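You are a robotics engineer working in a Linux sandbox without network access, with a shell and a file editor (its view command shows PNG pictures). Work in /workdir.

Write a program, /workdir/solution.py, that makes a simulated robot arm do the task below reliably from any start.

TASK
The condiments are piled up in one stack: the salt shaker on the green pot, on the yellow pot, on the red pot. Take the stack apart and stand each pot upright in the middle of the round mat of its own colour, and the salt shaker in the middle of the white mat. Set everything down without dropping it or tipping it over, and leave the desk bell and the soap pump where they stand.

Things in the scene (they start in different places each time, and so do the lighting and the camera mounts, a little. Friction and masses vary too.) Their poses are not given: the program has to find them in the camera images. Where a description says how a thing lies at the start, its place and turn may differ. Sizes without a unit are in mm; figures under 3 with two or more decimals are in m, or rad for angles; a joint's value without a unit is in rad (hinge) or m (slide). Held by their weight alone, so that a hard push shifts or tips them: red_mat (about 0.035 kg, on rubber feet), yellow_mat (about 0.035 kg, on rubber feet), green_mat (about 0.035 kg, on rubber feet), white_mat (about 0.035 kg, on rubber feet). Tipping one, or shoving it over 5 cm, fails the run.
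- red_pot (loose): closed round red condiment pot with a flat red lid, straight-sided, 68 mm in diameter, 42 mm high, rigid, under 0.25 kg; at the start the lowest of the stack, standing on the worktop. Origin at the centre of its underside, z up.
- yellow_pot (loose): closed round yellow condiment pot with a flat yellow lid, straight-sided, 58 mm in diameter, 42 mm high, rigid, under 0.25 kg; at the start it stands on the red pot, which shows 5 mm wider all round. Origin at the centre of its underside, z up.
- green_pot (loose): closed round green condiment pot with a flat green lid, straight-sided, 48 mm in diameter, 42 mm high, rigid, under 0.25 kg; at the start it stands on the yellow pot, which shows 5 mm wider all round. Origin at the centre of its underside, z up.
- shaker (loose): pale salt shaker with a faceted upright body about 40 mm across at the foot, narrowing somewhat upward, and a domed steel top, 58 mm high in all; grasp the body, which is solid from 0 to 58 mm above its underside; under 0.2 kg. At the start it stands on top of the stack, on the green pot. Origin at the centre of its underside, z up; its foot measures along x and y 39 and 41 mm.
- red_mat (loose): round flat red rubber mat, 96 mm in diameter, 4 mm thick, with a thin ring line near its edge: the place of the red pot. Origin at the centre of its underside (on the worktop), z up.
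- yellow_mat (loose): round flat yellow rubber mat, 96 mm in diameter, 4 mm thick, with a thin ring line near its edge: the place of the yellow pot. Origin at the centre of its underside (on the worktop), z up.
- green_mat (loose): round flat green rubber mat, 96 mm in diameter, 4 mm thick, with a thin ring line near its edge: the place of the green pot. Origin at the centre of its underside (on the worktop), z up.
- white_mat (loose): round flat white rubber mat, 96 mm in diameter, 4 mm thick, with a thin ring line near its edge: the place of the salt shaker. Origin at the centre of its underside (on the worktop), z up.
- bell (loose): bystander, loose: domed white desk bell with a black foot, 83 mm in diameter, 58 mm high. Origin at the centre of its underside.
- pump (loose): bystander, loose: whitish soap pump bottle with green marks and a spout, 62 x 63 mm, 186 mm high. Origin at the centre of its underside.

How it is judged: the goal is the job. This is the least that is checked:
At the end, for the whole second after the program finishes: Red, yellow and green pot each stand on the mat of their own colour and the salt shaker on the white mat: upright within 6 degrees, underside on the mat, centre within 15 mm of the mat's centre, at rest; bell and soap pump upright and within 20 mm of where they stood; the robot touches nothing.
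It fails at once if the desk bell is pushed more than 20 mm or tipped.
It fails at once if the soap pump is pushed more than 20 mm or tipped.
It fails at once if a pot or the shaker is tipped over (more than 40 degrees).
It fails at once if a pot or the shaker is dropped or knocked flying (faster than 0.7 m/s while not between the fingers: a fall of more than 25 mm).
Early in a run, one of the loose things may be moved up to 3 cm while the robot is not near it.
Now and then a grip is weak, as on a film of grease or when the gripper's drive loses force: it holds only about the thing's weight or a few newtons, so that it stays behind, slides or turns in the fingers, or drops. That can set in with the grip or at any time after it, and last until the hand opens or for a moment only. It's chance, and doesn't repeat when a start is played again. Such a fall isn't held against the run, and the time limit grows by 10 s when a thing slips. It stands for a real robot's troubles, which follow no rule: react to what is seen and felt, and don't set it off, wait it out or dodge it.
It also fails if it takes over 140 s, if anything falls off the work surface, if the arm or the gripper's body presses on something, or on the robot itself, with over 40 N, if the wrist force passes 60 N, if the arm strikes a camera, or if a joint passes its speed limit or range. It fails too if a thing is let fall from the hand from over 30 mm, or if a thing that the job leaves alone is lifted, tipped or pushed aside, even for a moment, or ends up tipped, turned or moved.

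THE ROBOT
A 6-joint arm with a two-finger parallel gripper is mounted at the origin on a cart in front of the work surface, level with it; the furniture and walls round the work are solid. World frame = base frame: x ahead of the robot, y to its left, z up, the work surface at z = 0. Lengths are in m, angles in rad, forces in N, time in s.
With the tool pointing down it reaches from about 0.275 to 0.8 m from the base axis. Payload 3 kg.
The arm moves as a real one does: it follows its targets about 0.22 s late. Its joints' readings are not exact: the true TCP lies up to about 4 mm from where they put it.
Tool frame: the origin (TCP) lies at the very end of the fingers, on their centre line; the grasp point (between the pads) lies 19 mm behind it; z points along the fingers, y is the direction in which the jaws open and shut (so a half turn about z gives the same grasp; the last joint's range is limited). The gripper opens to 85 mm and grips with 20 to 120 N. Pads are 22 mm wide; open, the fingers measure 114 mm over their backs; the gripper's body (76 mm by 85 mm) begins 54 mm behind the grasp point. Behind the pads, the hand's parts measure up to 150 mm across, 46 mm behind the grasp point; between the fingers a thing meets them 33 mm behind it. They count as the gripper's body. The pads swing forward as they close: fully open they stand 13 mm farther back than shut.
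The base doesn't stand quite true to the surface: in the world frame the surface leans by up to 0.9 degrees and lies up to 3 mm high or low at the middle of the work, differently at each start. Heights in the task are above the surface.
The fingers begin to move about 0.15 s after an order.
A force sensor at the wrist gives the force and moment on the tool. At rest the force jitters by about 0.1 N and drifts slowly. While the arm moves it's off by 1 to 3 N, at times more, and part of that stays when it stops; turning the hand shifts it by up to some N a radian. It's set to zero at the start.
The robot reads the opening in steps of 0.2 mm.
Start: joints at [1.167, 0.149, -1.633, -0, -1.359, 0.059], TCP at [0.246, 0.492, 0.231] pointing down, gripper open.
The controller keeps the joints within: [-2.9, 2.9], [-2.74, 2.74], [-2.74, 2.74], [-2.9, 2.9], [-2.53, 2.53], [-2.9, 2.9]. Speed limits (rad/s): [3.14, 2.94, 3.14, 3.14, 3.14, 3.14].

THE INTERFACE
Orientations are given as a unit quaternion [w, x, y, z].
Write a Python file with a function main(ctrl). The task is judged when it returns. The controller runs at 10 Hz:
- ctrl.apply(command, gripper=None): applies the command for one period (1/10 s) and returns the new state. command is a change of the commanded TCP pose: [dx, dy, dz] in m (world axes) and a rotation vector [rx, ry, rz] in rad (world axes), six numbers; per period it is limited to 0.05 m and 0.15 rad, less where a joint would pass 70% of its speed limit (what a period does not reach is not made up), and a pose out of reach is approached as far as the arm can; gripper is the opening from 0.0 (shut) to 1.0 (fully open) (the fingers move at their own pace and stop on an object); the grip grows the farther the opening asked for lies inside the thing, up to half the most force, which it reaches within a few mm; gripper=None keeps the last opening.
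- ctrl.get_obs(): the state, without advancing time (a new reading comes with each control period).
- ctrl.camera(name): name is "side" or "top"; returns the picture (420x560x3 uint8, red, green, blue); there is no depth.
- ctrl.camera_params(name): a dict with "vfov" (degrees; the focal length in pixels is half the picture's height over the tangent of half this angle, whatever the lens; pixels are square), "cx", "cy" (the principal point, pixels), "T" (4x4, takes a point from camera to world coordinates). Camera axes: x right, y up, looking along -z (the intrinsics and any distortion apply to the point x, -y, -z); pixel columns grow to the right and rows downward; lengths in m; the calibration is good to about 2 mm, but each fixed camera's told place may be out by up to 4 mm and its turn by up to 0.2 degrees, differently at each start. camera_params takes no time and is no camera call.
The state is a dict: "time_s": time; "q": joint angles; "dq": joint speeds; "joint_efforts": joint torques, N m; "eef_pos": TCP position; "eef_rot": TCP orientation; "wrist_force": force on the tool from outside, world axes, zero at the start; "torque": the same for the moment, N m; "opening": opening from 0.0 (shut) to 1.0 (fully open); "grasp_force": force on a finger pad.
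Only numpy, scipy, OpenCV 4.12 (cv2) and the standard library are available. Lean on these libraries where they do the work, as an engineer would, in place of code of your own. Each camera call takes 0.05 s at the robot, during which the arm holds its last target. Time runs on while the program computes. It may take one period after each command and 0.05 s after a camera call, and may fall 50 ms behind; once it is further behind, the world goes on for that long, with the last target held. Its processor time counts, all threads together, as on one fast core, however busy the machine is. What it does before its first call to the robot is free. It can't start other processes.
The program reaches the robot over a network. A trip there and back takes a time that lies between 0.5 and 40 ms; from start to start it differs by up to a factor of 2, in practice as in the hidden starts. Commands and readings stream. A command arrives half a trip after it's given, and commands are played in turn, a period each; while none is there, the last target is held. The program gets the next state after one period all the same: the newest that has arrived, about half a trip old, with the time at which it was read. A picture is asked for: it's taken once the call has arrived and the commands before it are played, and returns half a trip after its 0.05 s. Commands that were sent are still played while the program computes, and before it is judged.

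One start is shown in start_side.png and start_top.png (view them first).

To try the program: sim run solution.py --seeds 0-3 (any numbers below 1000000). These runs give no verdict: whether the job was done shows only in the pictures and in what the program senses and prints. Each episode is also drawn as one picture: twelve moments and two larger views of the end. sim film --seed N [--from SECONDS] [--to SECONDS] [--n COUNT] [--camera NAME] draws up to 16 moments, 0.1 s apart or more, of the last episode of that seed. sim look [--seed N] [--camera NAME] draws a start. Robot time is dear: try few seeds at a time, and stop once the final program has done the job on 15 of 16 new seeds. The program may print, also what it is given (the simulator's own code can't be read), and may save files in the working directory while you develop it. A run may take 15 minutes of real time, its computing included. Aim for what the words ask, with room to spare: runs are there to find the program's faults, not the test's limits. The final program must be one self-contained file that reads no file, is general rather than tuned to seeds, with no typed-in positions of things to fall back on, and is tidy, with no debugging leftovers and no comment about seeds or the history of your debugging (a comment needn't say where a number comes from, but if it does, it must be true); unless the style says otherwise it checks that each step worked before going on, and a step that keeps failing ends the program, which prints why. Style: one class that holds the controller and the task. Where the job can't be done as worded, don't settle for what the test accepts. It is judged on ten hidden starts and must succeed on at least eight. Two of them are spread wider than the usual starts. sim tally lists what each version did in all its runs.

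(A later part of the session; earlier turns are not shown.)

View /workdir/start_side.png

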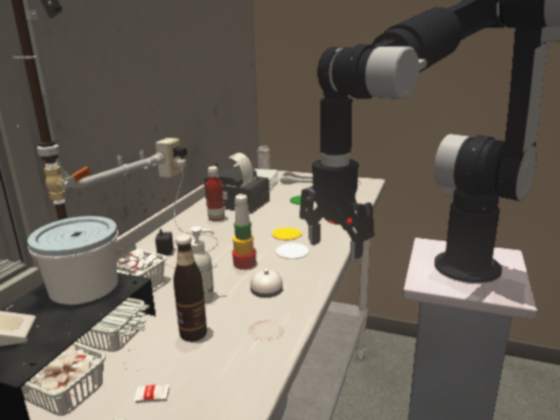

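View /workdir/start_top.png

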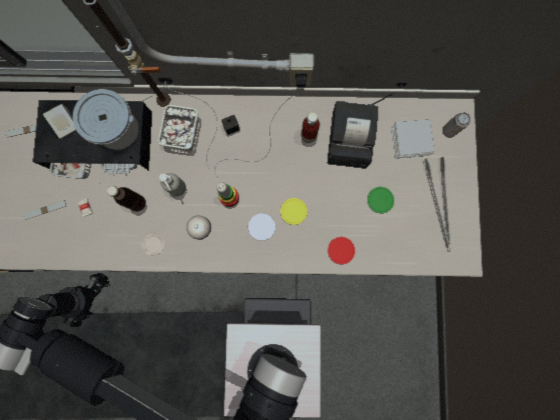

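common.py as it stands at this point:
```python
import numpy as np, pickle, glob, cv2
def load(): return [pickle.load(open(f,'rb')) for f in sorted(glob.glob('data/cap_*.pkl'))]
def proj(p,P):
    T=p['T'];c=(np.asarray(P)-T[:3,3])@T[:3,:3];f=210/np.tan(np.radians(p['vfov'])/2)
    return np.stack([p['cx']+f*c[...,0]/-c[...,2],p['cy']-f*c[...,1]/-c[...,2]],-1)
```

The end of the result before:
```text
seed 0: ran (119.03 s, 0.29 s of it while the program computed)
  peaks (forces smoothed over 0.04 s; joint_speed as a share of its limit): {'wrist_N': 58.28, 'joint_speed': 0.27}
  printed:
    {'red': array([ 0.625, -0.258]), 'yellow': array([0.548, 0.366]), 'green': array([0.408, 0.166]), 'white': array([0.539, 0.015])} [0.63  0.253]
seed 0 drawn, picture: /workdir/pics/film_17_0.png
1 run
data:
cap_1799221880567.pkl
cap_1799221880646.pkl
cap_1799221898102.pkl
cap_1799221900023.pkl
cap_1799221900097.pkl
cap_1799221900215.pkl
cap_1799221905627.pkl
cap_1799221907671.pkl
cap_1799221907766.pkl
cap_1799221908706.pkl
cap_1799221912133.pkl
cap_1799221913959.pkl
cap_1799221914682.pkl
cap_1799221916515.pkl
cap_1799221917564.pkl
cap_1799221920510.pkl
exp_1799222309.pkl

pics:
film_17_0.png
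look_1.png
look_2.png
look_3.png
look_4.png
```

View /workdir/pics/film_17_0.png

```bash
cd /workdir; python3 -c "import matplotlib" ; cat > t4.py <<'E'
from common import *
np.set_printoptions(precision=2,suppress=True,linewidth=200)
d=pickle.load(open(glob.glob('data/exp_*')[0],'rb'))
prev=None
L=d['log']
for i,(t,c,g,o) in enumerate(L):
    k=t.split()[1]
    left=sum(1 for x in L[i:] if x[0]==t)
    if k=='close' or (k in('set',) and left<14) or (k=='open' and t[0] in'wr') or (k=='lift' and t[0] in 'wg') or (k in('down','lift','carry') and left<3) or(k=='carry' and i%8==0):
        print(t,'%.1f'%o['time_s'],'z%.1f'%(c[2]*1e3),(o['eef_pos']-c[:3])*1e3,g and round(g*85,1),'%.1f'%(o['opening']*85),'%.1f'%o['grasp_force'],o['wrist_force'],o['torque']*10)
E
python3 t4.py
```

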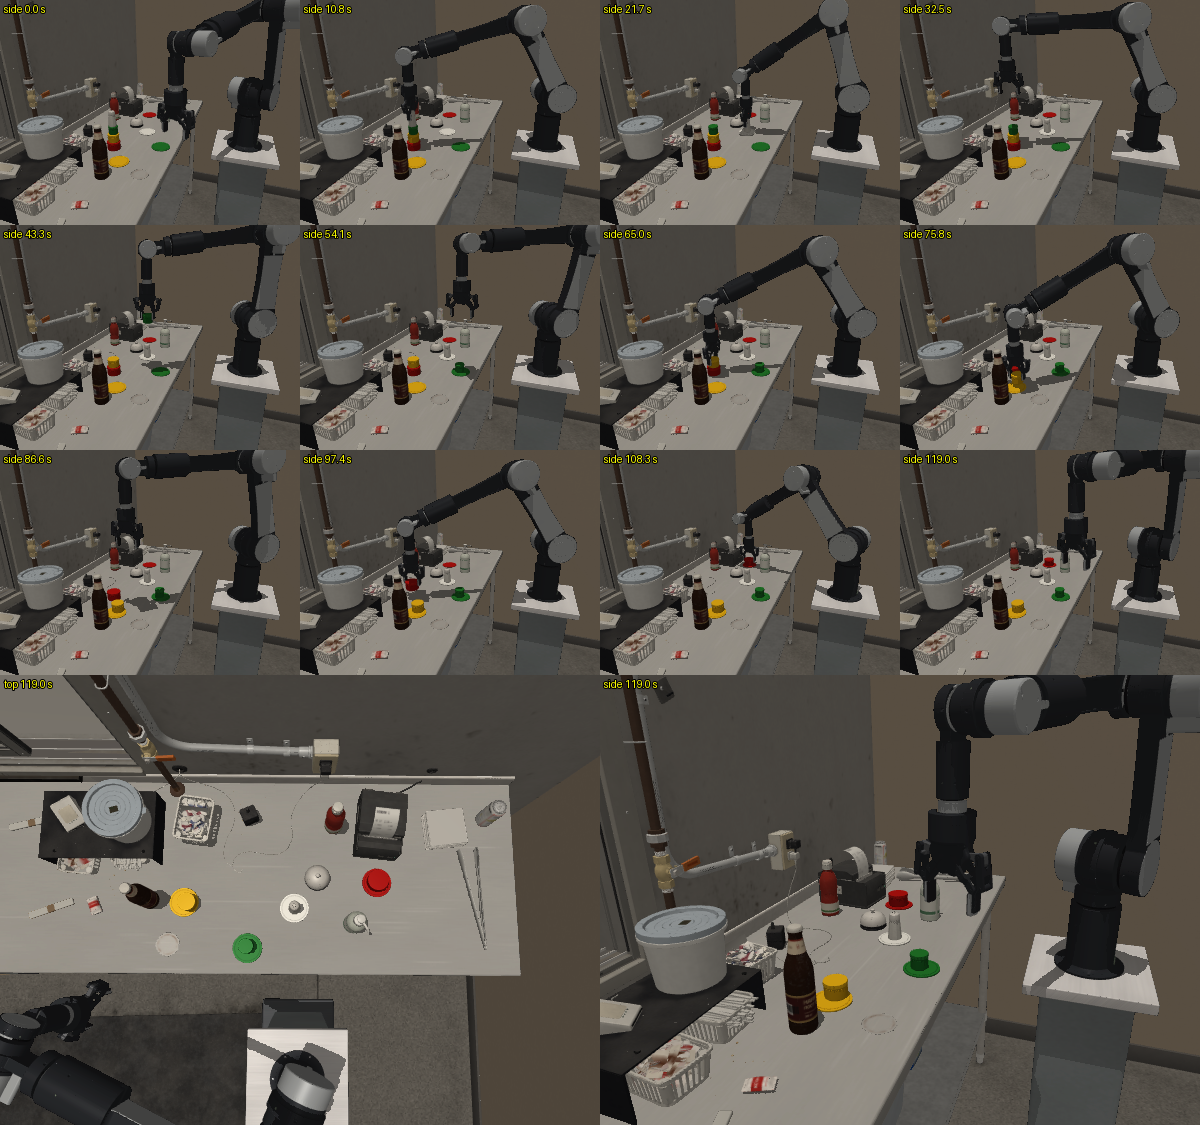

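```text
white down 6.7 z161.0 [0.15 0.25 0.69] None 85.0 0.0 [ 0.53 -0.41  0.2 ] [-0.18 -0.15 -0.09]
white down 6.8 z161.0 [0.14 0.25 0.61] None 85.0 0.0 [ 0.31 -0.3   0.15] [-0.09 -0.21 -0.1 ]
white close 6.9 z161.0 [0.14 0.25 0.59] 85.0 85.0 0.0 [ 0.44 -0.27  0.19] [ 0.01 -0.12 -0.15]
white close 7.0 z161.0 [0.12 0.22 0.56] 83.0 85.0 0.0 [ 0.47 -0.47  0.06] [ 0.01 -0.11 -0.07]
white close 7.1 z161.0 [0.09 0.24 0.53] 81.0 83.4 0.0 [ 0.28 -0.3  -0.01] [-0.18 -0.17 -0.06]
white close 7.2 z161.0 [0.1  0.26 0.56] 79.0 81.5 0.0 [ 0.45 -0.18  0.04] [ 0.05 -0.12 -0.09]
white close 7.3 z161.0 [0.1  0.26 0.53] 77.0 79.4 0.0 [ 0.42 -0.27 -0.08] [-0.17 -0.17  0.03]
white close 7.4 z161.0 [0.11 0.25 0.57] 75.0 77.4 0.0 [ 0.45 -0.31  0.03] [-0.2  -0.08 -0.02]
white close 7.5 z161.0 [0.11 0.25 0.54] 73.0 75.5 0.0 [ 0.5  -0.28 -0.01] [-0.16 -0.22 -0.05]
white close 7.6 z161.0 [0.11 0.25 0.55] 71.0 73.4 0.0 [ 0.52 -0.35  0.03] [-0.11 -0.09  0.  ]
white close 7.7 z161.0 [0.12 0.23 0.55] 69.0 71.4 0.0 [ 0.57 -0.21  0.03] [-0.24 -0.17 -0.16]
white close 7.8 z161.0 [0.09 0.25 0.53] 67.0 69.5 0.0 [ 0.5  -0.28  0.06] [-0.05 -0.13 -0.08]
white close 7.9 z161.0 [0.11 0.26 0.56] 65.0 67.4 0.0 [ 0.67 -0.19 -0.04] [-0.19 -0.23 -0.07]
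white close 8.0 z161.0 [0.1  0.23 0.53] 63.0 65.3 0.0 [ 0.5  -0.4  -0.07] [-0.03 -0.15 -0.1 ]
white close 8.1 z161.0 [0.11 0.25 0.55] 61.0 63.5 0.0 [ 0.66 -0.33 -0.17] [-0.12 -0.2  -0.01]
white close 8.2 z161.0 [0.11 0.26 0.54] 59.0 61.4 0.0 [ 0.66 -0.26  0.06] [ 0.01 -0.1  -0.07]
white close 8.3 z161.0 [0.09 0.26 0.54] 57.0 59.3 0.0 [ 0.62 -0.5  -0.01] [ 0.01 -0.13  0.01]
white close 8.4 z161.0 [0.1  0.27 0.54] 55.0 57.5 0.0 [ 0.48 -0.41  0.04] [-0.15 -0.02 -0.1 ]
white close 8.5 z161.0 [0.11 0.24 0.56] 53.0 55.4 0.0 [ 0.54 -0.24  0.04] [-0.14 -0.16 -0.05]
white close 8.6 z161.0 [0.11 0.24 0.54] 51.0 53.3 0.0 [ 0.6  -0.41 -0.14] [-0.04 -0.21 -0.07]
white close 8.7 z161.0 [0.13 0.27 0.58] 49.0 51.5 0.0 [ 0.69 -0.33  0.1 ] [-0.09 -0.14 -0.03]
white close 8.8 z161.0 [0.1  0.27 0.56] 47.0 49.4 0.0 [ 0.52 -0.35  0.02] [-0.04 -0.29 -0.06]
white close 8.9 z161.0 [0.12 0.24 0.56] 45.0 47.6 0.0 [ 0.4  -0.33 -0.03] [-0.11 -0.2  -0.06]
white close 9.0 z161.0 [0.11 0.24 0.54] 43.0 45.5 0.0 [ 0.57 -0.39  0.15] [-0.21 -0.2   0.06]
white close 9.1 z161.0 [0.11 0.26 0.56] 41.0 43.4 0.0 [ 0.52 -0.35  0.04] [ 0.   -0.22 -0.04]
white close 9.2 z161.0 [0.1  0.25 0.53] 39.0 41.6 0.0 [ 0.48 -0.37 -0.  ] [-0.1  -0.1   0.04]
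white close 9.3 z161.0 [0.11 0.23 0.55] 37.0 39.5 0.0 [ 0.55 -0.31  0.03] [-0.17 -0.27 -0.11]
white close 9.4 z161.0 [0.12 0.28 0.56] 35.0 37.4 0.3 [0.67 0.31 0.51] [ 1.16 -0.2  -0.12]
white close 9.5 z161.0 [0.11 0.24 0.55] 33.0 35.6 0.4 [ 0.61 -0.49  0.18] [-0.83 -0.24 -0.04]
white close 9.6 z161.0 [0.17 0.23 0.69] 31.0 33.7 16.8 [ 0.35 -1.39  7.32] [-1.83  1.27 -0.08]
white close 9.7 z161.0 [0.23 0.25 0.88] 29.0 32.3 46.7 [-0.87 -1.82 16.68] [-2.6   3.27 -0.23]
white close 9.8 z161.0 [0.24 0.26 0.9 ] 27.0 31.9 58.4 [-1.84 -2.26 24.16] [-2.96  4.95 -0.23]
white close 9.9 z161.0 [0.25 0.23 0.91] 25.0 31.9 58.1 [-1.5  -2.08 23.1 ] [-3.04  4.63 -0.32]
white close 10.0 z161.0 [0.24 0.26 0.9 ] 23.0 31.9 58.1 [-1.35 -2.12 23.11] [-3.06  4.59 -0.27]
white close 10.1 z161.0 [0.26 0.25 0.93] None 31.9 58.1 [-1.33 -2.24 23.15] [-3.04  4.53 -0.29]
white close 10.2 z161.0 [0.27 0.23 0.94] None 31.9 58.1 [-1.41 -2.16 23.19] [-3.04  4.78 -0.23]
white close 10.3 z161.0 [0.25 0.24 0.91] None 31.9 58.1 [-1.36 -2.12 23.1 ] [-3.05  4.62 -0.26]
white close 10.4 z161.0 [0.24 0.27 0.92] None 31.9 58.1 [-1.37 -2.25 23.12] [-3.07  4.74 -0.18]
white close 10.5 z161.0 [0.25 0.25 0.93] None 31.9 58.1 [-1.35 -2.11 23.14] [-2.96  4.56 -0.16]
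white lift 10.8 z161.8 [0.24 0.25 0.15] None 31.9 58.1 [-1.43 -2.25 23.23] [-3.09  4.71 -0.28]
white lift 10.9 z163.9 [ 0.25  0.25 -2.02] None 31.9 58.1 [-1.42 -2.11 23.34] [-3.02  4.58 -0.31]
white lift 11.0 z167.2 [ 0.25  0.24 -5.27] None 31.9 58.1 [-1.3  -2.12 23.2 ] [-3.13  4.69 -0.32]
white lift 11.1 z171.0 [ 0.24  0.24 -9.1 ] None 31.9 58.1 [-1.37 -2.23 23.11] [-3.06  4.53 -0.26]
white lift 11.2 z174.8 [ -0.06   0.14 -12.78] None 31.6 58.8 [2.23 0.25 8.95] [ 1.95 -3.3  -0.48]
white lift 11.3 z178.1 [ -1.55  -0.52 -15.82] None 31.6 59.2 [ 0.16 -0.46 -1.42] [-0.08 -0.13 -0.09]
white lift 11.4 z180.2 [ -2.57  -0.98 -15.51] None 31.6 59.2 [ 0.14 -0.78 -1.73] [-0.18 -0.12 -0.08]
white lift 11.5 z181.0 [ -1.36  -0.42 -10.34] None 31.6 59.2 [ 0.47 -0.35 -2.02] [-0.21 -0.25  0.02]
white lift 11.6 z181.0 [-0.4   0.03 -4.79] None 31.6 59.3 [ 0.31 -0.23 -1.08] [-0.13 -0.25 -0.08]
white lift 11.7 z181.0 [-0.06  0.15 -1.84] None 31.6 59.2 [ 0.54 -0.86 -0.51] [-0.11 -0.24  0.02]
white lift 11.8 z181.0 [-0.01  0.18 -0.67] None 31.6 59.2 [ 0.78 -0.7  -1.04] [-0.12 -0.22 -0.07]
white lift 11.9 z181.0 [-0.01  0.18 -0.22] None 31.6 59.2 [ 0.51 -0.63 -1.36] [-0.06 -0.26 -0.15]
white lift 12.0 z181.0 [0.   0.21 0.04] None 31.6 59.2 [ 0.83 -0.48 -1.19] [-0.18 -0.37 -0.1 ]
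white lift 12.1 z181.0 [0.04 0.22 0.25] None 31.6 59.2 [ 0.69 -0.5  -1.25] [-0.35 -0.21  0.01]
white carry 12.9 z259.6 [  0.44   0.38 -32.04] None 31.6 59.2 [ 0.69 -0.8  -1.36] [-0.1  -0.23 -0.09]
white carry 13.7 z280.0 [ 8.14 19.33  3.26] None 31.6 59.2 [ 0.27  0.19 -0.75] [ 0.17 -0.44 -0.08]
white carry 14.5 z280.0 [14.79 38.72  1.18] None 31.6 59.2 [ 0.97  0.25 -0.64] [-0.   -0.09 -0.  ]
white carry 15.3 z280.0 [ 5.41 13.42  0.72] None 31.6 59.2 [-0.15 -0.26 -1.89] [-0.26 -0.3   0.01]
white carry 16.1 z240.1 [ 0.35  0.36 23.95] None 31.6 59.2 [ 0.61 -0.47 -0.95] [-0.15 -0.06 -0.04]
white carry 16.9 z136.0 [ 0.36  0.25 31.73] None 31.6 59.2 [ 1.38 -1.28 -1.35] [-0.1  -0.17 -0.09]
white carry 17.7 z63.5 [ 0.17  0.24 13.82] None 31.6 59.2 [-0.06 -0.07 -1.26] [-0.16 -0.19  0.03]
white carry 18.4 z60.0 [0.2  0.24 0.77] None 31.6 59.2 [ 0.38 -0.57 -0.94] [-0.13 -0.18 -0.1 ]
white carry 18.5 z60.0 [0.17 0.24 0.66] None 31.6 59.2 [ 0.52 -0.58 -0.83] [-0.16 -0.12 -0.07]
white set 20.4 z41.0 [0.1  0.22 2.82] None 31.6 59.2 [ 0.6  -0.48 -0.88] [-0.2  -0.13 -0.04]
white set 20.5 z40.0 [0.09 0.24 2.81] None 31.6 59.2 [ 0.7  -0.56 -0.92] [-0.08 -0.29 -0.14]
white set 20.6 z39.0 [0.1  0.24 2.83] None 31.6 59.2 [ 0.71 -0.67 -1.2 ] [-0.02 -0.3  -0.1 ]
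white set 20.7 z38.0 [0.1  0.24 2.83] None 31.6 59.2 [ 0.35 -0.24 -1.24] [-0.16 -0.24 -0.06]
white set 20.8 z37.0 [0.13 0.22 2.85] None 31.6 59.2 [ 0.38 -0.48 -0.58] [-0.19 -0.15  0.07]
white set 20.9 z36.0 [0.11 0.24 2.84] None 31.6 59.2 [ 0.28 -0.59 -1.25] [-0.13 -0.23  0.1 ]
white set 21.0 z35.0 [0.23 0.13 3.45] None 31.6 61.4 [-1.92  2.17 15.79] [ 5.99  5.04 -0.25]
white set 21.1 z35.0 [0.34 0.12 3.36] None 31.6 62.6 [-4.74  2.34 26.1 ] [ 6.02 10.98 -0.33]
white set 21.2 z35.0 [0.32 0.12 3.29] None 31.6 63.3 [-4.95  2.4  32.02] [ 6.35 11.85 -0.28]
white set 21.3 z35.0 [0.38 0.14 3.27] None 31.6 63.8 [-6.62  2.28 35.14] [ 6.26 15.46 -0.27]
white set 21.4 z35.0 [0.42 0.14 3.27] None 31.6 63.8 [-7.12  2.2  35.89] [ 6.11 15.86 -0.12]
white set 21.5 z35.0 [0.42 0.12 3.26] None 31.6 63.9 [-7.13  2.39 36.38] [ 6.23 15.83 -0.13]
white set 21.6 z35.0 [0.42 0.13 3.26] None 31.6 63.9 [-7.09  2.23 36.38] [ 6.   15.81 -0.27]
white open 21.9 z35.0 [0.43 0.14 3.27] 85.0 31.6 63.9 [-7.14  2.3  36.72] [ 6.18 15.83 -0.13]
white open 22.0 z35.0 [0.33 0.12 2.94] 85.0 33.9 4.7 [-3.66  0.8  10.36] [ 2.17  6.62 -0.09]
white open 22.1 z35.0 [0.85 0.17 1.16] 85.0 48.5 0.0 [ 0.75 -0.48  0.25] [-0.07 -0.18  0.02]
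white open 22.2 z35.0 [0.31 0.1  0.36] 85.0 63.0 0.0 [ 0.5  -0.37 -0.23] [-0.14 -0.19 -0.02]
white open 22.3 z35.0 [0.27 0.11 0.31] 85.0 76.9 0.0 [ 0.58 -0.42 -0.08] [-0.14 -0.16 -0.06]
white open 22.4 z35.0 [0.27 0.09 0.3 ] 85.0 85.0 0.0 [ 0.52 -0.43 -0.01] [-0.11 -0.09  0.05]
white open 22.5 z35.0 [0.3  0.1  0.33] 85.0 85.0 0.0 [ 0.52 -0.48  0.05] [-0.14 -0.14  0.04]
white open 22.6 z35.0 [0.27 0.1  0.3 ] 85.0 85.0 0.0 [ 0.56 -0.32 -0.01] [-0.17 -0.15 -0.07]
green down 35.3 z100.0 [0.24 0.08 0.71] None 85.0 0.0 [-0.52  0.13  0.06] [0.02 0.13 0.06]
green down 35.4 z100.0 [0.23 0.1  0.66] None 85.0 0.0 [-0.36  0.05 -0.12] [-0.06  0.09 -0.17]
green close 35.5 z100.0 [0.21 0.06 0.61] 85.0 85.0 0.0 [-0.36  0.02  0.07] [-0.09  0.25 -0.04]
green close 35.6 z100.0 [0.2  0.07 0.57] 83.0 85.0 0.0 [-0.42  0.03  0.02] [0.02 0.07 0.06]
green close 35.7 z100.0 [0.2  0.07 0.57] 81.0 83.4 0.0 [-0.48 -0.04 -0.12] [ 0.13  0.05 -0.03]
green close 35.8 z100.0 [0.17 0.06 0.54] 79.0 81.5 0.0 [-0.35  0.02 -0.15] [-0.    0.13  0.07]
green close 35.9 z100.0 [0.21 0.07 0.58] 77.0 79.4 0.0 [-0.48 -0.04  0.05] [-0.04  0.13 -0.02]
green close 36.0 z100.0 [0.2  0.09 0.58] 75.0 77.4 0.0 [-0.46 -0.04  0.1 ] [-0.05  0.22  0.03]
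green close 36.1 z100.0 [0.2  0.08 0.57] 73.0 75.5 0.0 [-0.44 -0.04  0.07] [ 0.05  0.25 -0.04]
green close 36.2 z100.0 [0.2  0.08 0.59] 71.0 73.4 0.0 [-0.44 -0.11  0.07] [ 0.14  0.12 -0.05]
green close 36.3 z100.0 [0.19 0.07 0.56] 69.0 71.4 0.0 [-0.4   0.06 -0.04] [ 0.02 -0.01  0.09]
green close 36.4 z100.0 [0.19 0.07 0.58] 67.0 69.5 0.0 [-0.34  0.08 -0.09] [ 0.11  0.16 -0.03]
green close 36.5 z100.0 [0.2  0.07 0.58] 65.0 67.4 0.0 [-0.37  0.09 -0.  ] [ 0.01  0.19 -0.11]
green close 36.6 z100.0 [0.22 0.07 0.58] 63.0 65.3 0.0 [-0.36  0.12 -0.02] [0.05 0.12 0.  ]
green close 36.7 z100.0 [0.21 0.07 0.59] 61.0 63.5 0.0 [-0.47  0.04  0.1 ] [0.15 0.09 0.15]
green close 36.8 z100.0 [0.2  0.06 0.57] 59.0 61.4 0.0 [-0.45  0.1   0.04] [0.02 0.23 0.04]
green close 36.9 z100.0 [0.22 0.07 0.59] 57.0 59.3 0.0 [0.16 0.39 0.21] [ 0.29 -0.3  -0.01]
green close 37.0 z100.0 [0.2  0.07 0.56] 55.0 57.5 0.0 [0.41 0.35 0.21] [ 0.19 -0.38  0.06]
green close 37.1 z100.0 [0.21 0.11 0.57] 53.0 55.4 0.0 [0.35 0.12 0.09] [ 0.04 -0.1  -0.09]
green close 37.2 z100.0 [0.19 0.08 0.58] 51.0 53.6 0.0 [0.26 0.   0.04] [ 0.11 -0.3   0.05]
green close 37.3 z100.0 [0.22 0.08 0.59] 49.0 51.5 0.0 [0.26 0.09 0.06] [ 0.02 -0.28  0.04]
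green close 37.4 z100.0 [0.19 0.07 0.58] 47.0 49.4 0.0 [0.28 0.15 0.17] [ 0.12 -0.26  0.02]
green close 37.5 z100.0 [0.23 0.09 0.61] 45.0 47.6 7.0 [ 0.79 -0.28  5.37] [ 0.12 -0.58 -0.  ]
green close 37.6 z100.0 [0.29 0.11 0.87] 43.0 46.4 59.4 [-4.11 -1.11 15.72] [-1.86  7.95  0.04]
green close 37.7 z100.0 [0.28 0.1  0.87] 41.0 46.4 58.3 [-4.01 -1.2  19.39] [-1.6   8.    0.07]
green close 37.8 z100.0 [0.28 0.1  0.85] 39.0 46.4 58.3 [-4.01 -1.04 19.39] [-1.55  8.16  0.09]
green close 37.9 z100.0 [0.28 0.1  0.84] 37.0 46.4 58.3 [-4.08 -1.1  19.58] [-1.67  8.04 -0.09]
green close 38.0 z100.0 [0.3  0.12 0.86] None 46.4 58.3 [-3.91 -1.11 19.5 ] [-1.54  7.98  0.01]
green close 38.1 z100.0 [0.26 0.1  0.84] None 46.4 58.3 [-3.96 -1.12 19.7 ] [-1.6   8.09  0.07]
green close 38.2 z100.0 [0.28 0.1  0.83] None 46.4 58.3 [-3.95 -1.17 19.59] [-1.57  8.09  0.06]
green close 38.3 z100.0 [0.27 0.09 0.82] None 46.4 58.3 [-3.9  -1.07 19.39] [-1.53  8.02  0.16]
green close 38.4 z100.0 [0.28 0.09 0.84] None 46.4 58.3 [-4.03 -1.19 19.55] [-1.57  8.09  0.01]
green lift 38.7 z100.6 [0.29 0.1  0.25] None 46.4 58.3 [-4.03 -1.02 19.53] [-1.7   8.    0.12]
green lift 38.8 z102.3 [ 0.29  0.09 -1.49] None 46.4 58.3 [-3.89 -1.2  19.59] [-1.53  8.03 -0.04]
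green lift 38.9 z105.0 [ 0.29  0.1  -4.15] None 46.4 58.3 [-4.05 -1.11 19.51] [-1.59  8.    0.16]
green lift 39.0 z108.3 [ 0.27  0.11 -7.43] None 46.4 58.3 [-3.82 -1.06 19.55] [-1.55  8.09  0.06]
green lift 39.1 z111.7 [  0.22   0.06 -10.88] None 46.4 58.7 [ 1.05  0.9  16.89] [ 1.94 -2.79  0.06]
green lift 39.2 z115.0 [ -0.15  -0.1  -14.12] None 46.4 59.5 [ 2.47  1.26 11.5 ] [ 2.2  -7.19 -0.1 ]
green lift 39.3 z117.7 [ -2.22  -1.02 -16.48] None 46.2 61.5 [-0.59  0.08 -1.89] [-0.01  0.05  0.15]
green lift 39.4 z119.4 [ -3.59  -1.66 -15.47] None 46.2 61.5 [-0.99  0.37 -1.67] [-0.02  0.32 -0.02]
green lift 39.5 z120.0 [-1.97 -0.91 -9.45] None 46.2 61.5 [-1.28  0.62 -0.63] [0.04 0.03 0.01]
green lift 39.6 z120.0 [-0.54 -0.26 -4.08] None 46.2 61.5 [-0.05  0.19 -1.19] [ 0.12 -0.13  0.04]
green lift 39.7 z120.0 [-0.12 -0.06 -1.53] None 46.2 61.5 [-0.39  0.26 -0.94] [-0.07  0.22 -0.02]
green lift 39.8 z120.0 [-0.06 -0.05 -0.64] None 46.2 61.5 [-0.54 -0.12 -1.11] [0.01 0.15 0.01]
green lift 39.9 z120.0 [-0.   -0.03 -0.18] None 46.2 61.5 [-0.4   0.23 -1.17] [ 0.01  0.12 -0.04]
green lift 40.0 z120.0 [0.08 0.04 0.11] None 46.2 61.5 [-0.54  0.34 -1.27] [ 0.06  0.18 -0.01]
green lift 40.1 z120.0 [0.13 0.06 0.31] None 46.2 61.5 [-0.42  0.31 -1.41] [ 0.2   0.08 -0.04]
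green carry 40.9 z191.6 [  0.35   0.14 -33.68] None 46.2 61.5 [ 0.14  0.22 -1.86] [-0.    0.17 -0.09]
green carry 41.7 z280.0 [  0.24   0.6  -10.75] None 46.2 61.5 [-0.27 -0.22 -1.24] [ 0.04  0.24 -0.01]
green carry 42.5 z280.0 [34.46 11.16  1.56] None 46.2 61.5 [-0.5  -0.52 -1.14] [ 0.11 -0.01  0.05]
green carry 43.3 z280.0 [31.3   7.69  2.26] None 46.2 61.5 [-0.57 -1.11 -0.21] [-0.08  0.25  0.07]
green carry 44.1 z266.3 [-0.84 -0.07 10.72] None 46.2 61.5 [-0.21  0.47 -0.61] [-0.01  0.17 -0.08]
green carry 44.9 z174.9 [ 0.17  0.56 32.08] None 46.2 61.5 [-0.29  1.43 -1.14] [0.08 0.21 0.04]
green carry 45.7 z71.1 [ 0.12  0.52 26.34] None 46.2 61.5 [-0.62  0.71 -1.54] [-0.02  0.09 -0.11]
green carry 46.5 z41.0 [0.18 0.09 1.72] None 46.2 61.5 [-0.42  0.34 -1.54] [-0.06  0.33  0.12]
green carry 46.8 z41.0 [0.3  0.15 0.77] None 46.2 61.5 [-0.39  0.08 -1.08] [0.09 0.22 0.15]
green carry 46.9 z41.0 [0.26 0.14 0.7 ] None 46.2 61.5 [-0.28  0.18 -1.04] [0.04 0.03 0.03]
green set 48.7 z23.0 [0.19 0.09 2.85] None 46.2 61.5 [-0.24 -0.25 -1.05] [ 0.15  0.2  -0.16]
green set 48.8 z22.0 [0.2  0.09 2.86] None 46.2 61.5 [-0.41  0.07 -1.3 ] [ 0.16  0.07 -0.04]
green set 48.9 z21.0 [0.2  0.1  2.86] None 46.2 61.5 [-0.31  0.02 -1.33] [0.15 0.15 0.11]
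green set 49.0 z20.0 [0.21 0.1  2.87] None 46.2 61.5 [-0.04 -0.03 -0.85] [ 0.12  0.23 -0.09]
green set 49.1 z19.0 [0.18 0.08 2.84] None 46.2 61.5 [-0.28  0.05 -0.81] [ 0.09  0.16 -0.05]
green set 49.2 z18.0 [0.17 0.1  2.85] None 46.2 61.5 [-0.71  0.58 -1.07] [0.11 0.2  0.02]
green set 49.3 z17.0 [0.21 0.09 3.49] None 46.4 63.6 [-4.22 -0.52 26.71] [-0.88  7.74  0.02]
green set 49.4 z17.0 [0.27 0.11 3.42] None 46.4 65.2 [-7.7 -1.5 42. ] [-2.33 14.88  0.08]
green set 49.5 z17.0 [0.26 0.1  3.36] None 46.4 66.1 [-8.32 -1.4  51.05] [-1.87 15.93  0.08]
green set 49.6 z17.0 [0.3  0.13 3.35] None 46.4 66.6 [-10.62  -2.24  55.43] [-3.4  20.69  0.05]
green set 49.7 z17.0 [0.28 0.12 3.32] None 46.4 66.7 [-10.76  -2.17  56.67] [-3.45 20.87  0.08]
green set 49.8 z17.0 [0.3  0.11 3.33] None 46.4 66.7 [-10.71  -2.18  57.16] [-3.29 21.1   0.04]
green set 49.9 z17.0 [0.29 0.13 3.33] None 46.4 66.7 [-10.67  -2.15  57.17] [-3.3  20.87  0.17]
yellow down 63.5 z58.0 [0.04 0.44 0.61] None 85.0 0.0 [ 0.49 -0.39  0.32] [-0.11 -0.11 -0.11]
yellow down 63.6 z58.0 [0.04 0.41 0.57] None 85.0 0.0 [ 0.7  -0.57  0.23] [-0.02 -0.17 -0.1 ]
yellow close 63.7 z58.0 [0.03 0.43 0.55] 85.0 85.0 0.0 [ 0.62 -0.45  0.19] [-0.19 -0.09 -0.11]
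yellow close 63.8 z58.0 [0.01 0.42 0.52] 83.0 85.0 0.0 [ 0.54 -0.61  0.24] [-0.22 -0.09 -0.05]
yellow close 63.9 z58.0 [0.01 0.42 0.5 ] 81.0 83.4 0.0 [ 0.41 -0.48  0.14] [-0.15 -0.25 -0.1 ]
yellow close 64.0 z58.0 [0.02 0.4  0.52] 79.0 81.5 0.0 [ 0.47 -0.4   0.29] [-0.14 -0.25 -0.11]
yellow close 64.1 z58.0 [0.02 0.43 0.52] 77.0 79.4 0.0 [ 0.6  -0.37  0.19] [-0.11 -0.32 -0.16]
yellow close 64.2 z58.0 [0.01 0.42 0.5 ] 75.0 77.4 0.0 [ 0.54 -0.41  0.24] [-0.19 -0.06 -0.09]
yellow close 64.3 z58.0 [0.01 0.39 0.48] 73.0 75.5 0.0 [ 0.55 -0.56  0.17] [-0.09 -0.14 -0.11]
yellow close 64.4 z58.0 [0.03 0.42 0.52] 71.0 73.4 0.0 [ 0.56 -0.42  0.31] [-0.24 -0.23 -0.11]
yellow close 64.5 z58.0 [0.   0.43 0.5 ] 69.0 71.4 0.0 [ 0.58 -0.47  0.31] [-0.01 -0.24 -0.01]
yellow close 64.6 z58.0 [0.02 0.41 0.51] 67.0 69.5 0.0 [ 0.55 -0.44  0.33] [-0.13 -0.19 -0.14]
yellow close 64.7 z58.0 [0.   0.41 0.5 ] 65.0 67.4 0.0 [ 0.45 -0.5   0.25] [-0.11 -0.09 -0.02]
yellow close 64.8 z58.0 [-0.    0.41  0.52] 63.0 65.3 0.0 [ 0.43 -0.43  0.33] [-0.07 -0.32  0.08]
yellow close 64.9 z58.0 [0.01 0.41 0.51] 61.0 63.5 0.0 [ 0.62 -0.54  0.38] [-0.17 -0.11 -0.12]
yellow close 65.0 z58.0 [0.02 0.42 0.54] 59.0 61.4 0.0 [ 1.07 -0.83  0.95] [-0.6  -0.69 -0.03]
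yellow close 65.1 z58.0 [0.02 0.42 0.53] 57.0 59.3 0.0 [ 0.29 -0.66  0.53] [-0.46 -0.17 -0.13]
yellow close 65.2 z58.0 [0.   0.42 0.52] 55.0 57.5 6.1 [-0.15 -2.04  8.58] [-1.05  0.8  -0.12]
yellow close 65.3 z58.0 [0.19 0.42 0.89] 53.0 56.3 59.6 [-3.36 -1.45 21.81] [-0.35  8.72 -0.07]
yellow close 65.4 z58.0 [0.21 0.41 0.88] 51.0 56.3 58.6 [-4.63  1.51 25.43] [ 5.22 10.46 -0.29]
yellow close 65.5 z58.0 [0.21 0.4  0.88] 49.0 56.3 58.6 [-4.65  1.56 25.36] [ 5.28 10.46 -0.33]
yellow close 65.6 z58.0 [0.2  0.42 0.89] 47.0 56.3 58.6 [-4.61  1.5  25.44] [ 5.34 10.42 -0.32]
yellow close 65.7 z58.0 [0.22 0.39 0.91] None 56.3 58.6 [-4.69  1.36 25.45] [ 5.22 10.5  -0.37]
yellow close 65.8 z58.0 [0.21 0.38 0.86] None 56.3 58.6 [-4.63  1.63 25.51] [ 5.32 10.37 -0.22]
yellow close 65.9 z58.0 [0.2  0.39 0.89] None 56.3 58.6 [-4.54  1.38 25.44] [ 5.32 10.47 -0.29]
yellow close 66.0 z58.0 [0.21 0.39 0.88] None 56.3 58.6 [-4.67  1.48 25.36] [ 5.43 10.31 -0.34]
yellow close 66.1 z58.0 [0.2  0.4  0.87] None 56.3 58.6 [-4.55  1.53 25.39] [ 5.41 10.32 -0.28]
yellow lift 67.6 z78.0 [-0.06  0.21  0.1 ] None 56.1 63.8 [ 0.58 -0.48 -1.48] [-0.21 -0.34  0.09]
yellow lift 67.7 z78.0 [0.   0.25 0.3 ] None 56.1 63.8 [ 0.44 -0.62 -1.5 ] [-0.22 -0.18 -0.16]
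yellow carry 68.1 z84.1 [ 0.02  0.25 -5.27] None 56.1 63.8 [ 0.4  -0.33 -1.59] [-0.14 -0.22 -0.06]
yellow carry 68.9 z196.5 [  0.43   0.45 -38.9 ] None 56.1 63.8 [ 0.06  0.86 -1.74] [-0.06 -0.14  0.05]
yellow carry 69.7 z280.0 [ 0.48 -0.04 -9.48] None 56.1 63.8 [ 1.25 -0.35 -0.8 ] [-0.11 -0.18  0.03]
yellow carry 70.5 z280.0 [ 8.49 -9.38  4.18] None 56.1 63.8 [ 0.62  1.26 -1.2 ] [ 0.07 -0.12  0.06]
yellow carry 71.3 z280.0 [ 10.54 -14.91   4.  ] None 56.1 63.8 [ 0.14  0.64 -1.4 ] [-0.01 -0.23 -0.15]
yellow carry 72.1 z280.0 [  8.92 -12.35   4.06] None 56.1 63.8 [ 0.19  0.22 -0.64] [ 0.07 -0.01 -0.05]
yellow carry 72.9 z280.0 [ 2.18 -2.73  1.87] None 56.1 63.8 [ 0.01  0.71 -1.81] [ 0.19  0.15 -0.03]
yellow carry 73.7 z228.4 [ 0.28  0.43 28.04] None 56.1 63.8 [-0.96  0.53 -0.17] [ 0.09  0.32 -0.11]
yellow carry 74.5 z118.1 [ 0.25  0.42 32.9 ] None 56.1 63.8 [-2.17  0.96 -1.66] [ 0.21  0.3  -0.  ]
yellow carry 75.3 z44.5 [ 0.1   0.28 13.88] None 56.1 63.8 [-0.33  1.05 -1.76] [ 0.11  0.23 -0.06]
yellow carry 76.0 z41.0 [0.13 0.31 0.75] None 56.1 63.8 [-0.41  0.16 -1.09] [ 0.17  0.25 -0.04]
yellow carry 76.1 z41.0 [0.1  0.31 0.65] None 56.1 63.8 [-0.41  0.05 -1.1 ] [ 0.3   0.04 -0.01]
yellow set 77.7 z25.0 [0.08 0.26 2.83] None 56.1 63.8 [-0.59  0.33 -1.39] [0.08 0.23 0.04]
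yellow set 77.8 z24.0 [0.07 0.27 2.82] None 56.1 63.8 [-0.29 -0.15 -1.26] [0.15 0.2  0.01]
yellow set 77.9 z23.0 [0.07 0.25 2.81] None 56.1 63.8 [-0.42 -0.1  -1.35] [ 0.01  0.14 -0.07]
yellow set 78.0 z22.0 [0.08 0.27 2.82] None 56.1 63.8 [-0.2   0.12 -1.02] [0.09 0.13 0.11]
yellow set 78.1 z21.0 [0.08 0.28 2.84] None 56.1 63.8 [-0.66  0.09 -1.22] [ 0.12  0.23 -0.02]
yellow set 78.2 z20.0 [0.08 0.25 2.82] None 56.1 63.8 [-0.59  0.3  -1.35] [ 0.2   0.19 -0.14]
yellow set 78.3 z19.0 [0.08 0.19 3.44] None 56.1 65.2 [-2.81 -3.26 12.01] [-6.07  2.93 -0.38]
yellow set 78.4 z19.0 [0.07 0.17 3.37] None 56.1 65.9 [-3.72 -4.19 18.86] [-7.71  3.71 -0.51]
yellow set 78.5 z19.0 [0.06 0.17 3.31] None 56.1 66.3 [-4.84 -5.08 23.35] [-9.23  5.21 -0.63]
yellow set 78.6 z19.0 [0.07 0.17 3.31] None 56.1 66.6 [-6.4  -6.09 25.61] [-11.29   8.42  -0.55]
yellow set 78.7 z19.0 [0.09 0.15 3.28] None 56.1 66.6 [-6.6  -6.19 26.22] [-11.29   8.61  -0.62]
yellow set 78.8 z19.0 [0.08 0.16 3.28] None 56.1 66.7 [-6.62 -6.1  26.5 ] [-11.43   8.58  -0.55]
yellow set 78.9 z19.0 [0.09 0.2  3.3 ] None 56.1 66.7 [-6.61 -6.2  26.67] [-11.36   8.56  -0.53]
red down 92.8 z16.0 [0.25 0.02 0.65] None 85.0 0.0 [-0.3   0.05  0.17] [0.05 0.32 0.19]
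red down 92.9 z16.0 [0.26 0.01 0.63] None 85.0 0.0 [-0.59 -0.05  0.16] [0.05 0.33 0.01]
red close 93.0 z16.0 [0.26 0.   0.62] 85.0 85.0 0.0 [-0.44  0.09  0.23] [-0.14  0.13  0.  ]
red close 93.1 z16.0 [ 0.23 -0.01  0.57] 83.0 85.0 0.0 [-0.36  0.05  0.19] [-0.07  0.1   0.13]
red close 93.2 z16.0 [0.23 0.   0.57] 81.0 83.4 0.0 [-0.29  0.    0.07] [ 0.09  0.17 -0.11]
red close 93.3 z16.0 [0.24 0.01 0.59] 79.0 81.5 0.0 [-0.33 -0.09  0.11] [ 0.07  0.11 -0.08]
red close 93.4 z16.0 [0.23 0.01 0.58] 77.0 79.4 0.0 [-0.38  0.06 -0.03] [0.03 0.19 0.  ]
red close 93.5 z16.0 [ 0.24 -0.01  0.58] 75.0 77.4 0.3 [-0.26  0.09  0.45] [0.1  0.82 0.06]
red close 93.6 z16.0 [0.26 0.02 0.59] 73.0 75.5 0.0 [0.17 0.4  0.07] [ 0.2  -0.25  0.03]
red close 93.7 z16.0 [0.23 0.03 0.58] 71.0 73.4 0.0 [0.32 0.39 0.2 ] [ 0.23 -0.35 -0.01]
red close 93.8 z16.0 [0.25 0.01 0.58] 69.0 71.4 0.0 [0.35 0.21 0.07] [ 0.13 -0.38 -0.01]
red close 93.9 z16.0 [0.24 0.03 0.58] 67.0 69.5 0.0 [ 0.23  0.29 -0.02] [ 0.21 -0.39 -0.07]
red close 94.0 z16.0 [0.28 0.02 0.6 ] 65.0 67.4 4.2 [1.48 0.26 5.36] [ 0.57 -1.77 -0.18]
red close 94.1 z16.0 [0.45 0.07 1.01] 63.0 66.3 59.4 [-3.87 -1.24 25.65] [-1.93  9.37  0.19]
red close 94.2 z16.0 [0.45 0.07 0.98] 61.0 66.3 58.9 [-4.33 -1.15 30.02] [-0.56  8.47  0.24]
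red close 94.3 z16.0 [0.44 0.08 0.99] 59.0 66.3 58.9 [-4.41 -1.05 29.96] [-0.51  8.48  0.15]
red close 94.4 z16.0 [0.46 0.08 1.  ] 57.0 66.3 58.9 [-4.3  -0.95 29.95] [-0.52  8.53  0.12]
red close 94.5 z16.0 [0.45 0.1  0.99] None 66.3 58.9 [-4.38 -1.04 29.93] [-0.57  8.55  0.16]
red close 94.6 z16.0 [0.45 0.07 0.97] None 66.3 58.9 [-4.33 -1.01 29.94] [-0.55  8.51  0.22]
red close 94.7 z16.0 [0.45 0.08 0.99] None 66.3 58.9 [-4.49 -0.99 29.88] [-0.63  8.57  0.24]
red close 94.8 z16.0 [0.46 0.08 0.99] None 66.3 58.9 [-4.41 -1.09 30.02] [-0.52  8.55  0.28]
red close 94.9 z16.0 [0.45 0.1  1.  ] None 66.3 58.9 [-4.45 -0.99 29.99] [-0.53  8.44  0.08]
red lift 96.4 z36.0 [-0.29  0.23 -0.06] None 66.0 66.9 [-0.25  0.1  -1.7 ] [-0.09  0.21  0.  ]
red lift 96.5 z36.0 [-0.15  0.29  0.16] None 66.0 66.9 [-0.56  0.11 -1.54] [-0.06  0.11  0.07]
red carry 96.9 z41.4 [-0.06  0.36 -4.67] None 66.0 66.9 [-0.44  0.19 -1.65] [ 0.07  0.2  -0.09]
red carry 97.7 z148.9 [  0.32   0.52 -38.95] None 66.0 66.9 [-0.37  0.66 -1.8 ] [-0.    0.1   0.05]
red carry 98.5 z267.9 [  0.38   0.55 -24.85] None 66.0 66.9 [-1.11 -0.52 -1.33] [-0.04  0.14 -0.18]
red carry 99.3 z280.0 [ 1.88 13.24  3.46] None 66.0 66.8 [-0.31  0.02 -0.92] [0.25 0.1  0.02]
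red carry 100.1 z280.0 [ 0.52 35.07  0.64] None 66.0 66.9 [ 0.02  0.01 -1.38] [ 0.1   0.08 -0.03]
red carry 100.9 z280.0 [ 1.03 44.78  0.69] None 66.0 66.9 [ 0.78  0.3  -2.27] [0.04 0.16 0.01]
red carry 101.7 z280.0 [ 1.25 38.52  1.47] None 66.0 66.9 [ 1.33 -0.91 -1.11] [-0.08  0.19  0.02]
red carry 102.5 z280.0 [ 0.38 18.32  0.5 ] None 66.0 66.9 [-0.07  0.22 -1.87] [-0.07 -0.03 -0.04]
red carry 103.3 z266.3 [-0.21  0.35 13.17] None 66.0 66.9 [-0.83  0.43 -1.31] [0.09 0.67 0.1 ]
red carry 104.1 z174.9 [ 0.23 -0.08 32.09] None 66.0 66.9 [-1.28  0.17 -1.64] [ 0.1   0.15 -0.07]
red carry 104.9 z71.1 [ 0.32  0.34 26.3 ] None 66.0 66.9 [-0.42  0.56 -1.56] [-0.02  0.34  0.03]
red carry 105.7 z41.0 [0.16 0.41 1.67] None 66.0 66.9 [-0.15  0.04 -1.39] [-0.   -0.06 -0.03]
red carry 106.0 z41.0 [0.23 0.37 0.72] None 66.0 66.9 [-0.13  0.38 -1.11] [-0.05  0.16 -0.01]
red carry 106.1 z41.0 [0.23 0.39 0.64] None 66.0 66.9 [-0.37  0.29 -1.32] [0.04 0.13 0.01]
red set 108.2 z20.0 [ 0.05 -0.    2.87] None 66.0 66.9 [-0.42  0.02 -0.73] [-0.12  0.12  0.08]
red set 108.3 z19.0 [ 0.05 -0.01  2.87] None 66.0 66.9 [-0.8   0.27 -1.04] [-0.1   0.16 -0.02]
red set 108.4 z18.0 [ 0.04 -0.    2.85] None 66.0 66.9 [-0.42  0.3  -1.18] [0.09 0.29 0.03]
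red set 108.5 z17.0 [0.04 0.   2.86] None 66.0 66.9 [-0.54  0.49 -1.27] [-0.02  0.27 -0.01]
red set 108.6 z16.0 [0.05 0.01 2.85] None 66.0 66.9 [-0.54  0.28 -1.16] [-0.05  0.21 -0.11]
red set 108.7 z15.0 [0.06 0.01 2.86] None 66.0 66.9 [-0.27  0.   -1.41] [-0.03  0.21 -0.02]
red set 108.8 z14.0 [ 0.08 -0.02  3.31] None 66.0 67.5 [-2.64  1.   12.27] [ 2.41  5.64 -0.04]
red set 108.9 z14.0 [ 0.08 -0.04  3.32] None 66.0 67.5 [-2.56  0.81 12.05] [ 2.05  5.58 -0.01]
red set 109.0 z14.0 [ 0.08 -0.05  3.25] None 66.0 68.1 [-5.52  2.47 19.2 ] [ 4.91 11.43  0.16]
red set 109.1 z14.0 [ 0.1  -0.04  3.23] None 66.0 68.7 [-5.86  2.49 24.71] [ 5.75 12.18  0.26]
red set 109.2 z14.0 [ 0.09 -0.04  3.21] None 66.0 68.7 [-5.91  2.48 24.65] [ 5.85 12.18  0.18]
red set 109.3 z14.0 [ 0.1  -0.05  3.23] None 66.0 68.7 [-6.06  2.52 24.72] [ 5.82 12.09  0.1 ]
red set 109.4 z14.0 [ 0.1  -0.06  3.23] None 66.0 68.7 [-6.04  2.52 24.81] [ 5.81 12.04  0.28]
red open 109.6 z14.0 [ 0.12 -0.03  3.24] 85.0 66.0 68.7 [-5.88  2.56 24.81] [ 5.83 12.05  0.05]
red open 109.7 z14.0 [0.11 0.   2.67] 85.0 68.4 0.0 [-2.1   0.81 -1.76] [ 0.68  1.55 -0.01]
red open 109.8 z14.0 [ 0.55 -0.19  1.03] 85.0 81.7 0.0 [-0.76 -0.16 -0.22] [0.06 0.35 0.11]
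red open 109.9 z14.0 [ 0.26 -0.08  0.38] 85.0 85.0 0.0 [-0.42  0.1   0.14] [ 0.12  0.26 -0.04]
red open 110.0 z14.0 [ 0.24 -0.07  0.34] 85.0 85.0 0.0 [-0.43  0.05  0.05] [ 0.09  0.12 -0.05]
red open 110.1 z14.0 [ 0.24 -0.08  0.34] 85.0 85.0 0.0 [-0.59  0.02 -0.02] [ 0.03  0.11 -0.04]
red open 110.2 z14.0 [ 0.23 -0.07  0.34] 85.0 85.0 0.0 [-0.57  0.08 -0.05] [0.01 0.26 0.  ]
red open 110.3 z14.0 [ 0.24 -0.06  0.34] 85.0 85.0 0.0 [-0.52  0.2  -0.05] [ 0.07  0.24 -0.06]
Traceback (most recent call last):
  File "<string>", line 1, in <module>
    import matplotlib
ModuleNotFoundError: No module named 'matplotlib'
```

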